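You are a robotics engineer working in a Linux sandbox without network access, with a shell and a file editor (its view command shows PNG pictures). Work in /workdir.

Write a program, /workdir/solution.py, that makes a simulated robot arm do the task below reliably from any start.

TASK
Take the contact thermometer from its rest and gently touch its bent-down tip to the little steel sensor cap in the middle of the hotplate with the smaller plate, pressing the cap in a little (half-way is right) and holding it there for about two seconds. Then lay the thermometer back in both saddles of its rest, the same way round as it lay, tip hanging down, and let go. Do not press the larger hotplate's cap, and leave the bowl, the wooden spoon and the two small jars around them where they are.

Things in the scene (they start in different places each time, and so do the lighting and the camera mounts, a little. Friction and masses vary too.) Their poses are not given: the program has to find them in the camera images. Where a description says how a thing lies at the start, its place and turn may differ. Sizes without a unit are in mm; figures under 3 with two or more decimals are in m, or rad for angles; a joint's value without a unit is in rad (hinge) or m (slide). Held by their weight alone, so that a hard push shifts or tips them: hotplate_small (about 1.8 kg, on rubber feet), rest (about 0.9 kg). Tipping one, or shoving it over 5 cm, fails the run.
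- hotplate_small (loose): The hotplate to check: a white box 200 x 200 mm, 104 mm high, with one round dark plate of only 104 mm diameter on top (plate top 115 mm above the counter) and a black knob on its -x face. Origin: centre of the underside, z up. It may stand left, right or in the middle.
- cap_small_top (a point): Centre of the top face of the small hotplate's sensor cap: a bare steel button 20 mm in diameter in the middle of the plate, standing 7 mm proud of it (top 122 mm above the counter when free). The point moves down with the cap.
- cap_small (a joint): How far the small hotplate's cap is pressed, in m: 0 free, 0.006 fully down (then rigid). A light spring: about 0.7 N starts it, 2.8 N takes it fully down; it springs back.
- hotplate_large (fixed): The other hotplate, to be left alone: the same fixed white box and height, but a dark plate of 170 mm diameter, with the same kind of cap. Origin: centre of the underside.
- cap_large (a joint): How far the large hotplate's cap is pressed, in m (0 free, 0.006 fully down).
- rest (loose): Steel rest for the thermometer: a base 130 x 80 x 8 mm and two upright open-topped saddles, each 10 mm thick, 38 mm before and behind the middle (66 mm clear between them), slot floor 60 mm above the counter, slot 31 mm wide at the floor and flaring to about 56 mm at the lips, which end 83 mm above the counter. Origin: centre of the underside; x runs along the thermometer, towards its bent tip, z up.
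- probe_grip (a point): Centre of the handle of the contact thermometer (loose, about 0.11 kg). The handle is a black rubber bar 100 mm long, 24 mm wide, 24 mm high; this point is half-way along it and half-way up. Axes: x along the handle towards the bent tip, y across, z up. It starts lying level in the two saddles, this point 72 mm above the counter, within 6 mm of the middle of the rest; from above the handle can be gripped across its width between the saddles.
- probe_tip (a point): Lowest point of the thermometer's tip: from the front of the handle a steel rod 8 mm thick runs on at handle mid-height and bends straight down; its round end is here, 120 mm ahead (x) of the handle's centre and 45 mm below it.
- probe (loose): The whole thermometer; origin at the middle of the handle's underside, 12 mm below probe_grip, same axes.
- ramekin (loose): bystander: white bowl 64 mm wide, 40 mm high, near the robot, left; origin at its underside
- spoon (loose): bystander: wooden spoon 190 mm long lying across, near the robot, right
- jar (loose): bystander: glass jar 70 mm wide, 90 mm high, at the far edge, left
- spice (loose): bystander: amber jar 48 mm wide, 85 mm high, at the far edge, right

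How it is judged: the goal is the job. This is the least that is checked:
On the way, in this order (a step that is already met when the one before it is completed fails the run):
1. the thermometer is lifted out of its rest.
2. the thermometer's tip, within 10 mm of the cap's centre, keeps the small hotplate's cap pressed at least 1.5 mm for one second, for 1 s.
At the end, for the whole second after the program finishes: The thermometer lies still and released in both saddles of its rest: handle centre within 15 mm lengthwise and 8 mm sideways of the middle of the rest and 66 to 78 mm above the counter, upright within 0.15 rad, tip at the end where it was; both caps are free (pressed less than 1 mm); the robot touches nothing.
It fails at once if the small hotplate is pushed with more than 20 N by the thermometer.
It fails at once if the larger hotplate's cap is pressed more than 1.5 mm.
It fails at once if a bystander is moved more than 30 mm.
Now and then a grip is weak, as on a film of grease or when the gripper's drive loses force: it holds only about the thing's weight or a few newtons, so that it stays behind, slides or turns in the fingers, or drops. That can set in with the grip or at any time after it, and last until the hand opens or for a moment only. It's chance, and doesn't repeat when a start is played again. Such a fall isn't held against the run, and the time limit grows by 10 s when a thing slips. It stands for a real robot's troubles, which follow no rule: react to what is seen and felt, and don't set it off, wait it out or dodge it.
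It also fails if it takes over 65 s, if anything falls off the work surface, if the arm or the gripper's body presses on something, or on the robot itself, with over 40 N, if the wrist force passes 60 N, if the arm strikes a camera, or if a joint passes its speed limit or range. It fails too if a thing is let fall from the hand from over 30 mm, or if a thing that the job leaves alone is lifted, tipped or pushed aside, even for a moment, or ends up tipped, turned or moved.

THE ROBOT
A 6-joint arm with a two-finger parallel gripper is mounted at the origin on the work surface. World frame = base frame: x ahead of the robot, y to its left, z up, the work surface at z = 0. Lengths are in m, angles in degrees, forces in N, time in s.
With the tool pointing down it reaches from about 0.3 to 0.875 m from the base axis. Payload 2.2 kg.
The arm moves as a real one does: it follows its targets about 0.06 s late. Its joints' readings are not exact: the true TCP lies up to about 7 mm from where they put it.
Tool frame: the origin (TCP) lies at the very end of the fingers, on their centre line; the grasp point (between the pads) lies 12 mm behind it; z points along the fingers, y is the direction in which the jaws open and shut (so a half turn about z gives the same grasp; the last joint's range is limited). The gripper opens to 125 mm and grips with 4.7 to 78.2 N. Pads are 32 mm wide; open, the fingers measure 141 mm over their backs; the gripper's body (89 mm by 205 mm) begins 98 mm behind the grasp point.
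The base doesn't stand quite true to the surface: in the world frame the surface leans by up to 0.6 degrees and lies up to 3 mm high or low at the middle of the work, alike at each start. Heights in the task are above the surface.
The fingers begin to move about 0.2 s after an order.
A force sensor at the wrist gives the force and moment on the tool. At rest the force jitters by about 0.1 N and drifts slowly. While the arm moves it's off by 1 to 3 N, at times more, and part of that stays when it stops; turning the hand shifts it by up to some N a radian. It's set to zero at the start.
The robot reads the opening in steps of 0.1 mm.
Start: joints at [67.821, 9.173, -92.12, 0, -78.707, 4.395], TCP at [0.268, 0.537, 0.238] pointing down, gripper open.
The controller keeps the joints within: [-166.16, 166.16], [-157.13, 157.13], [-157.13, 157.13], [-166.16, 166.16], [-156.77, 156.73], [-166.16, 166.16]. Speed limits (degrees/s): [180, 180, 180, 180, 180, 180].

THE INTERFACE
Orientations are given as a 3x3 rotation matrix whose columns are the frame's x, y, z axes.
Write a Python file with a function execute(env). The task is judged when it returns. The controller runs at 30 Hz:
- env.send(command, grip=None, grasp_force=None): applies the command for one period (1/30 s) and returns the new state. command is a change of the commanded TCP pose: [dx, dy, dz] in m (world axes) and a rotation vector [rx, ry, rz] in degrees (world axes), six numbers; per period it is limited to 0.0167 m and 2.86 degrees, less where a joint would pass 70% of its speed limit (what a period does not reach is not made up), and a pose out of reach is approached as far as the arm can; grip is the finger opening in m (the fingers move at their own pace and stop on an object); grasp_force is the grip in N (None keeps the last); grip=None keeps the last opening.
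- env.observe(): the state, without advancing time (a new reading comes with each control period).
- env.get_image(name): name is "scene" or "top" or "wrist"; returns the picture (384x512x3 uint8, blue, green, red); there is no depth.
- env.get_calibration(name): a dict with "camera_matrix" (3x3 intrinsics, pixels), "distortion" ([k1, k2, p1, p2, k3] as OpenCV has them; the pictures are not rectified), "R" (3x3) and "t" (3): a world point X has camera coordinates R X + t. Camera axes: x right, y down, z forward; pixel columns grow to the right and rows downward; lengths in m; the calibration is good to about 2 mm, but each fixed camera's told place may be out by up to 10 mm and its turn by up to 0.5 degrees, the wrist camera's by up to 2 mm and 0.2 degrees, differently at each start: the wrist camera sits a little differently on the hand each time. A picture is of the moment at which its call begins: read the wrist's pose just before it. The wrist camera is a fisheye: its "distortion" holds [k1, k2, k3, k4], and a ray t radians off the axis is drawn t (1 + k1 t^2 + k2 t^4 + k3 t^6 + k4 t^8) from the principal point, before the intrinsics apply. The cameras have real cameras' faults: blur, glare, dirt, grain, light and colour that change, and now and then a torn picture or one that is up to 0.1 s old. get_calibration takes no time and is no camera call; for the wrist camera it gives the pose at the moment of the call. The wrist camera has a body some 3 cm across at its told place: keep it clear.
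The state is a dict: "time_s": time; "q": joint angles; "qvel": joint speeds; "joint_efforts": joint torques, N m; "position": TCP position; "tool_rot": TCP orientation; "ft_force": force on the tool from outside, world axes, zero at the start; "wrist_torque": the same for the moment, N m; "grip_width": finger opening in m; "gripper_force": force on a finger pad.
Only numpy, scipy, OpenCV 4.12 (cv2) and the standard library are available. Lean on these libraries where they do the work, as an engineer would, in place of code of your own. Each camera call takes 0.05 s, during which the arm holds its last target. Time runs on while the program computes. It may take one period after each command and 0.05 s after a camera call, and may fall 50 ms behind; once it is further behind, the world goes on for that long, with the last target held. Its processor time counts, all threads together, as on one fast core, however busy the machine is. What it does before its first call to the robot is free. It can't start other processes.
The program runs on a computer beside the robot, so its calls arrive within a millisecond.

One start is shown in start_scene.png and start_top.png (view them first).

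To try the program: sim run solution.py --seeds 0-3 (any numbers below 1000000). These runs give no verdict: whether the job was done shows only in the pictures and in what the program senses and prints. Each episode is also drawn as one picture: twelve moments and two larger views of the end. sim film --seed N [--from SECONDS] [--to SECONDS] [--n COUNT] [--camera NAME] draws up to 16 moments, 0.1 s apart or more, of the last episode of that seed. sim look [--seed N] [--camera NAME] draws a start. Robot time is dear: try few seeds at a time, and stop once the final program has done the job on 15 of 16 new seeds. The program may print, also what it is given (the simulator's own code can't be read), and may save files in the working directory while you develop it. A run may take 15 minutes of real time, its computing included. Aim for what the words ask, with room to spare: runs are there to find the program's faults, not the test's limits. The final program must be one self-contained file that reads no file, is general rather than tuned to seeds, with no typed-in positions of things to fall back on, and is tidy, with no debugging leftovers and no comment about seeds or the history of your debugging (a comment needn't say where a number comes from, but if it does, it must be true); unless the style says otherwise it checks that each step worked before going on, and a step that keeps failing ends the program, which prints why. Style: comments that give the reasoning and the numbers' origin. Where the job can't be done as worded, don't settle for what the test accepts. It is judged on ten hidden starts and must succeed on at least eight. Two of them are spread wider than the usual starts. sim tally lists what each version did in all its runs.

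```bash
cd /workdir; ls -la; sim --help; nproc; python3 -c "import cv2,scipy;print(cv2.__version__,scipy.__version__)"
```

View /workdir/start_scene.png

View /workdir/start_top.png

```text
total 532
drwxr-xr-x  3 agent agent   4096 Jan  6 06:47 .
drwxr-xr-x 23 root  root    4096 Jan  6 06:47 ..
drwxr-xr-x  2 agent agent   4096 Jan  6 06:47 pics
-rw-r--r--  1 agent agent 343316 Jan  1  1970 start_scene.png
-rw-r--r--  1 agent agent 187667 Jan  1  1970 start_top.png
usage: sim [-h] {run,look,film,tally} ...

positional arguments:
  {run,look,film,tally}

options:
  -h, --help            show this help message and exit
4
4.12.0 1.16.1
```

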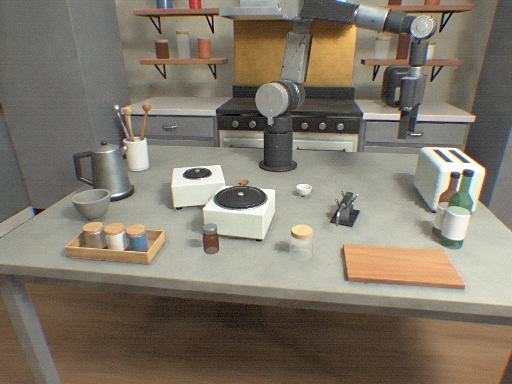

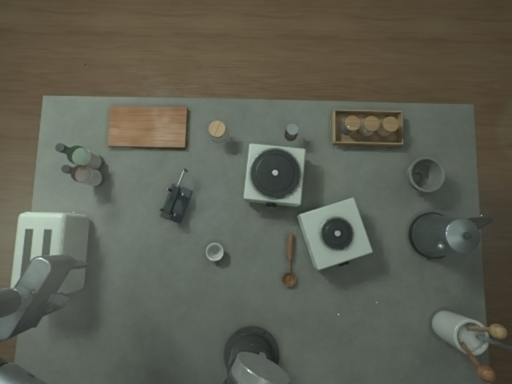

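```bash
cd /workdir; for c in run look film tally; do sim $c --help; done; ls pics; sim look --seed 1 --camera top; sim look --seed 1 --camera wrist; ls pics
```

```text
usage: sim run [-h] [--seeds SEEDS] [--film] program

positional arguments:
  program

options:
  -h, --help     show this help message and exit
  --seeds SEEDS
  --film
usage: sim look [-h] [--seed SEED] [--camera CAMERA]

options:
  -h, --help       show this help message and exit
  --seed SEED
  --camera CAMERA
usage: sim film [-h] [--seed SEED] [--from START] [--to STOP] [--n N]
                [--camera CAMERA]

options:
  -h, --help       show this help message and exit
  --seed SEED
  --from START
  --to STOP
  --n N
  --camera CAMERA
usage: sim tally [-h] [program]

positional arguments:
  program

options:
  -h, --help  show this help message and exit
picture: /workdir/pics/look_1.png
picture: /workdir/pics/look_2.png
look_1.png
look_2.png
```

View /workdir/pics/look_1.png

View /workdir/pics/look_2.png

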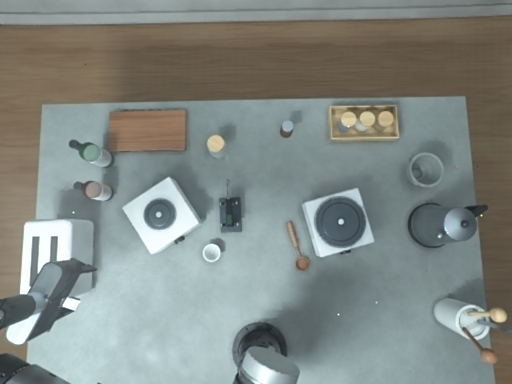

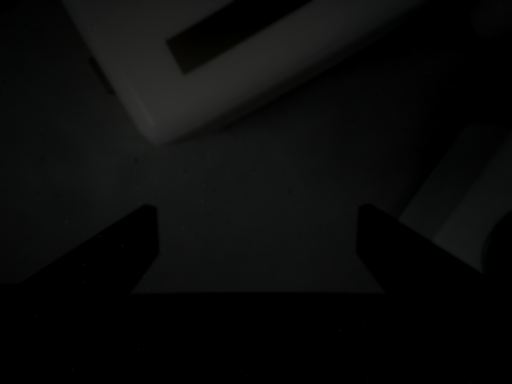

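```bash
cd /workdir; mkdir -p d; cat > probe0.py <<'E'
import numpy as np, cv2, pickle, time, os
def execute(env):
    s=env.observe(); out={'s':s}
    for n in ('top','scene','wrist'):
        out[n]=(env.get_calibration(n),[env.get_image(n) for _ in range(3)])
    k=len([f for f in os.listdir('d') if f.startswith('s0_')])
    pickle.dump(out,open('d/s0_%d_%d.pkl'%(k,os.getpid()),'wb'))
    np.set_printoptions(precision=4,suppress=True)
    if k<2:
        print(s)
        for n in ('top','scene','wrist'):
            c=out[n][0]; print(n,c,-np.array(c['R']).T@c['t'])
E
time sim run probe0.py --seeds 0-7; ls d pics
```

```text
seed 0: ran (1.75 s)
  peaks (forces smoothed over 0.04 s; joint_speed as a share of its limit): {'wrist_N': 0.15, 'joint_speed': 0.0}
  printed:
    {'time_s': 0.0, 'q': array([ 67.8221,   9.1741, -92.1252,   0.142 , -78.7103,   4.3943]), 'qvel': array([ 0.0663, -0.0505, -0.0803, -0.0366, -0.1328, -0.0146]), 'joint_efforts': array([  0.1189, -43.6713,  34.0875,  -1.8488,   0.0314,   0.0017]), 'position': array([0.2675, 0.5369, 0.2383]), 'tool_rot': array([[ 0.4478,  0.8942, -0.0023],
           [ 0.8942, -0.4478,  0.0008],
           [-0.0004, -0.0024, -1.    ]]), 'ft_force': array([0., 0., 0.]), 'wrist_torque': array([-0.0001, -0.0011,  0.0007]), 'gripper_force': 0.0, 'grip_width': 0.12500799999999998}
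    top {'camera_matrix': array([[341.1413,   0.    , 255.5   ],
           [  0.    , 341.1413, 191.5   ],
           [  0.    ,   0.    ,   1.    ]]), 'distortion': array([-0.05,  0.06,  0.  ,  0.  ,  0.  ]), 'R': array([[-0.0102, -0.9999,  0.006 ],
           [-0.9939,  0.0095, -0.1096],
           [ 0.1096, -0.0071, -0.994 ]]), 't': array([0.0018, 0.5799, 1.2208])} [0.4427 0.005  1.277 ]
    scene {'camera_matrix': array([[345.12  ,   0.    , 263.2173],
           [  0.    , 344.7467, 191.98  ],
           [  0.    ,   0.    ,   1.    ]]), 'distortion': array([-0.0546,  0.0641,  0.0003, -0.    , -0.0207]), 'R': array([[-0.115 ,  0.9933,  0.0051],
           [ 0.4272,  0.0541, -0.9025],
           [-0.8968, -0.1016, -0.4306]]), 't': array([ 0.0507, -0.1517,  1.7696])} [1.6577 0.1377 0.6248]
    wrist {'camera_matrix': array([[338.72  ,   0.    , 255.5   ],
           [  0.    , 339.5733, 191.5   ],
           [  0.    ,   0.    ,   1.    ]]), 'distortion': array([ 0.37  ,  1.0895, -2.0858,  0.9109]), 'R': array([[ 0.895 , -0.4462, -0.0029],
           [-0.4359, -0.8757,  0.2075],
           [-0.0951, -0.1845, -0.9782]]), 't': array([0.0022, 0.5596, 0.5715])} [0.2963 0.5965 0.4429]
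seed 1: ran (1.75 s)
  peaks (forces smoothed over 0.04 s; joint_speed as a share of its limit): {'wrist_N': 0.15, 'joint_speed': 0.0}
  printed:
    {'time_s': 0.0, 'q': array([ 67.8222,   9.1742, -92.1253,   0.142 , -78.7103,   4.3945]), 'qvel': array([-0.0041, -0.0009, -0.0653,  0.0015,  0.0629,  0.0742]), 'joint_efforts': array([  0.1202, -43.6792,  34.0905,  -1.8479,   0.0381,   0.0049]), 'position': array([0.2675, 0.5369, 0.2383]), 'tool_rot': array([[ 0.4478,  0.8942, -0.0023],
           [ 0.8942, -0.4478,  0.0008],
           [-0.0004, -0.0024, -1.    ]]), 'ft_force': array([0., 0., 0.]), 'wrist_torque': array([0.013 , 0.0086, 0.0049]), 'gripper_force': 0.0, 'grip_width': 0.12500799999999998}
    top {'camera_matrix': array([[341.1413,   0.    , 255.5   ],
           [  0.    , 341.1413, 191.5   ],
           [  0.    ,   0.    ,   1.    ]]), 'distortion': array([-0.05,  0.06,  0.  ,  0.  ,  0.  ]), 'R': array([[-0.0199, -0.9998, -0.0014],
           [-0.9927,  0.0199, -0.1189],
           [ 0.1189, -0.001 , -0.9929]]), 't': array([0.0273, 0.5707, 1.2356])} [0.4202 0.0171 1.2948]
    scene {'camera_matrix': array([[345.12  ,   0.    , 263.2173],
           [  0.    , 344.7467, 191.98  ],
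           [  0.    ,   0.    ,   1.    ]]), 'distortion': array([-0.0546,  0.0641,  0.0003, -0.    , -0.0207]), 'R': array([[-0.0913,  0.9958,  0.0056],
           [ 0.4109,  0.0428, -0.9107],
           [-0.9071, -0.0809, -0.4131]]), 't': array([ 0.0318, -0.1574,  1.758 ])} [1.6623 0.1173 0.5827]
    wrist {'camera_matrix': array([[338.72  ,   0.    , 255.5   ],
           [  0.    , 339.5733, 191.5   ],
           [  0.    ,   0.    ,   1.    ]]), 'distortion': array([ 0.37  ,  1.0895, -2.0858,  0.9109]), 'R': array([[ 0.895 , -0.4462, -0.0029],
           [-0.4359, -0.8757,  0.2075],
           [-0.0951, -0.1845, -0.9782]]), 't': array([0.0022, 0.5596, 0.5715])} [0.2963 0.5965 0.4429]
seed 2: ran (1.75 s)
  peaks (forces smoothed over 0.04 s; joint_speed as a share of its limit): {'wrist_N': 0.15, 'joint_speed': 0.0}
seed 3: ran (1.75 s)
  peaks (forces smoothed over 0.04 s; joint_speed as a share of its limit): {'wrist_N': 0.15, 'joint_speed': 0.0}
seed 4: ran (1.75 s)
  peaks (forces smoothed over 0.04 s; joint_speed as a share of its limit): {'wrist_N': 0.15, 'joint_speed': 0.0}
seed 5: ran (1.75 s)
  peaks (forces smoothed over 0.04 s; joint_speed as a share of its limit): {'wrist_N': 0.15, 'joint_speed': 0.0}
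seed 6: ran (1.75 s)
  peaks (forces smoothed over 0.04 s; joint_speed as a share of its limit): {'wrist_N': 0.15, 'joint_speed': 0.0}
seed 7: ran (1.75 s)
  peaks (forces smoothed over 0.04 s; joint_speed as a share of its limit): {'wrist_N': 0.15, 'joint_speed': 0.0}
8 run
d:
s0_0_999.pkl
s0_1_998.pkl
s0_2_1000.pkl
s0_3_997.pkl
s0_4_3170.pkl
s0_5_3218.pkl
s0_6_3224.pkl
s0_7_3221.pkl

pics:
look_1.png
look_2.png

real	0m12.316s
user	0m0.020s
sys	0m0.013s
```

```bash
cd /workdir; cat > m.py <<'E'
import pickle,glob,cv2,numpy as np
D=[pickle.load(open(f,'rb')) for f in sorted(glob.glob('d/s0_*'))]
t=[d['top'][1][0] for d in D]
cv2.imwrite('pics/a.png',np.vstack([np.hstack(t[:3]),np.hstack(t[3:6]),np.hstack(t[6:]+[t[0]])]))
t=[d['wrist'][1][2] for d in D]
cv2.imwrite('pics/b.png',np.vstack([np.hstack(t[:3]),np.hstack(t[3:6]),np.hstack(t[6:]+[t[0]])]))
for d in D:
    c=d['wrist'][0];s=d['s'];print(s['tool_rot'].T@(-c['R'].T@c['t']-s['position']),(c['R']@s['tool_rot']).round(4).ravel())
E
python3 m.py
```

View /workdir/pics/a.png

View /workdir/pics/b.png

```text
[ 0.06614663 -0.0013415  -0.20466552] [ 1.800e-03  1.000e+00  5.000e-04 -9.783e-01  1.900e-03 -2.072e-01
 -2.072e-01 -1.000e-04  9.783e-01]
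[ 0.06614619 -0.00134128 -0.20466573] [ 1.800e-03  1.000e+00  5.000e-04 -9.783e-01  1.900e-03 -2.072e-01
 -2.072e-01 -1.000e-04  9.783e-01]
[ 0.0661473  -0.00134065 -0.20466638] [ 1.800e-03  1.000e+00  5.000e-04 -9.783e-01  1.900e-03 -2.072e-01
 -2.072e-01 -1.000e-04  9.783e-01]
[ 0.06614881 -0.00134069 -0.20466322] [ 1.800e-03  1.000e+00  5.000e-04 -9.783e-01  1.900e-03 -2.072e-01
 -2.072e-01 -1.000e-04  9.783e-01]
[ 0.0661457  -0.00134102 -0.20466524] [ 1.800e-03  1.000e+00  5.000e-04 -9.783e-01  1.900e-03 -2.072e-01
 -2.072e-01 -1.000e-04  9.783e-01]
[ 0.06614878 -0.00134117 -0.20466373] [ 1.800e-03  1.000e+00  5.000e-04 -9.783e-01  1.900e-03 -2.072e-01
 -2.072e-01 -1.000e-04  9.783e-01]
[ 0.06614601 -0.00134276 -0.20466406] [ 1.800e-03  1.000e+00  5.000e-04 -9.783e-01  1.900e-03 -2.072e-01
 -2.072e-01 -1.000e-04  9.783e-01]
[ 0.06614727 -0.00134232 -0.20466491] [ 1.800e-03  1.000e+00  5.000e-04 -9.783e-01  1.900e-03 -2.072e-01
 -2.072e-01 -1.000e-04  9.783e-01]
```

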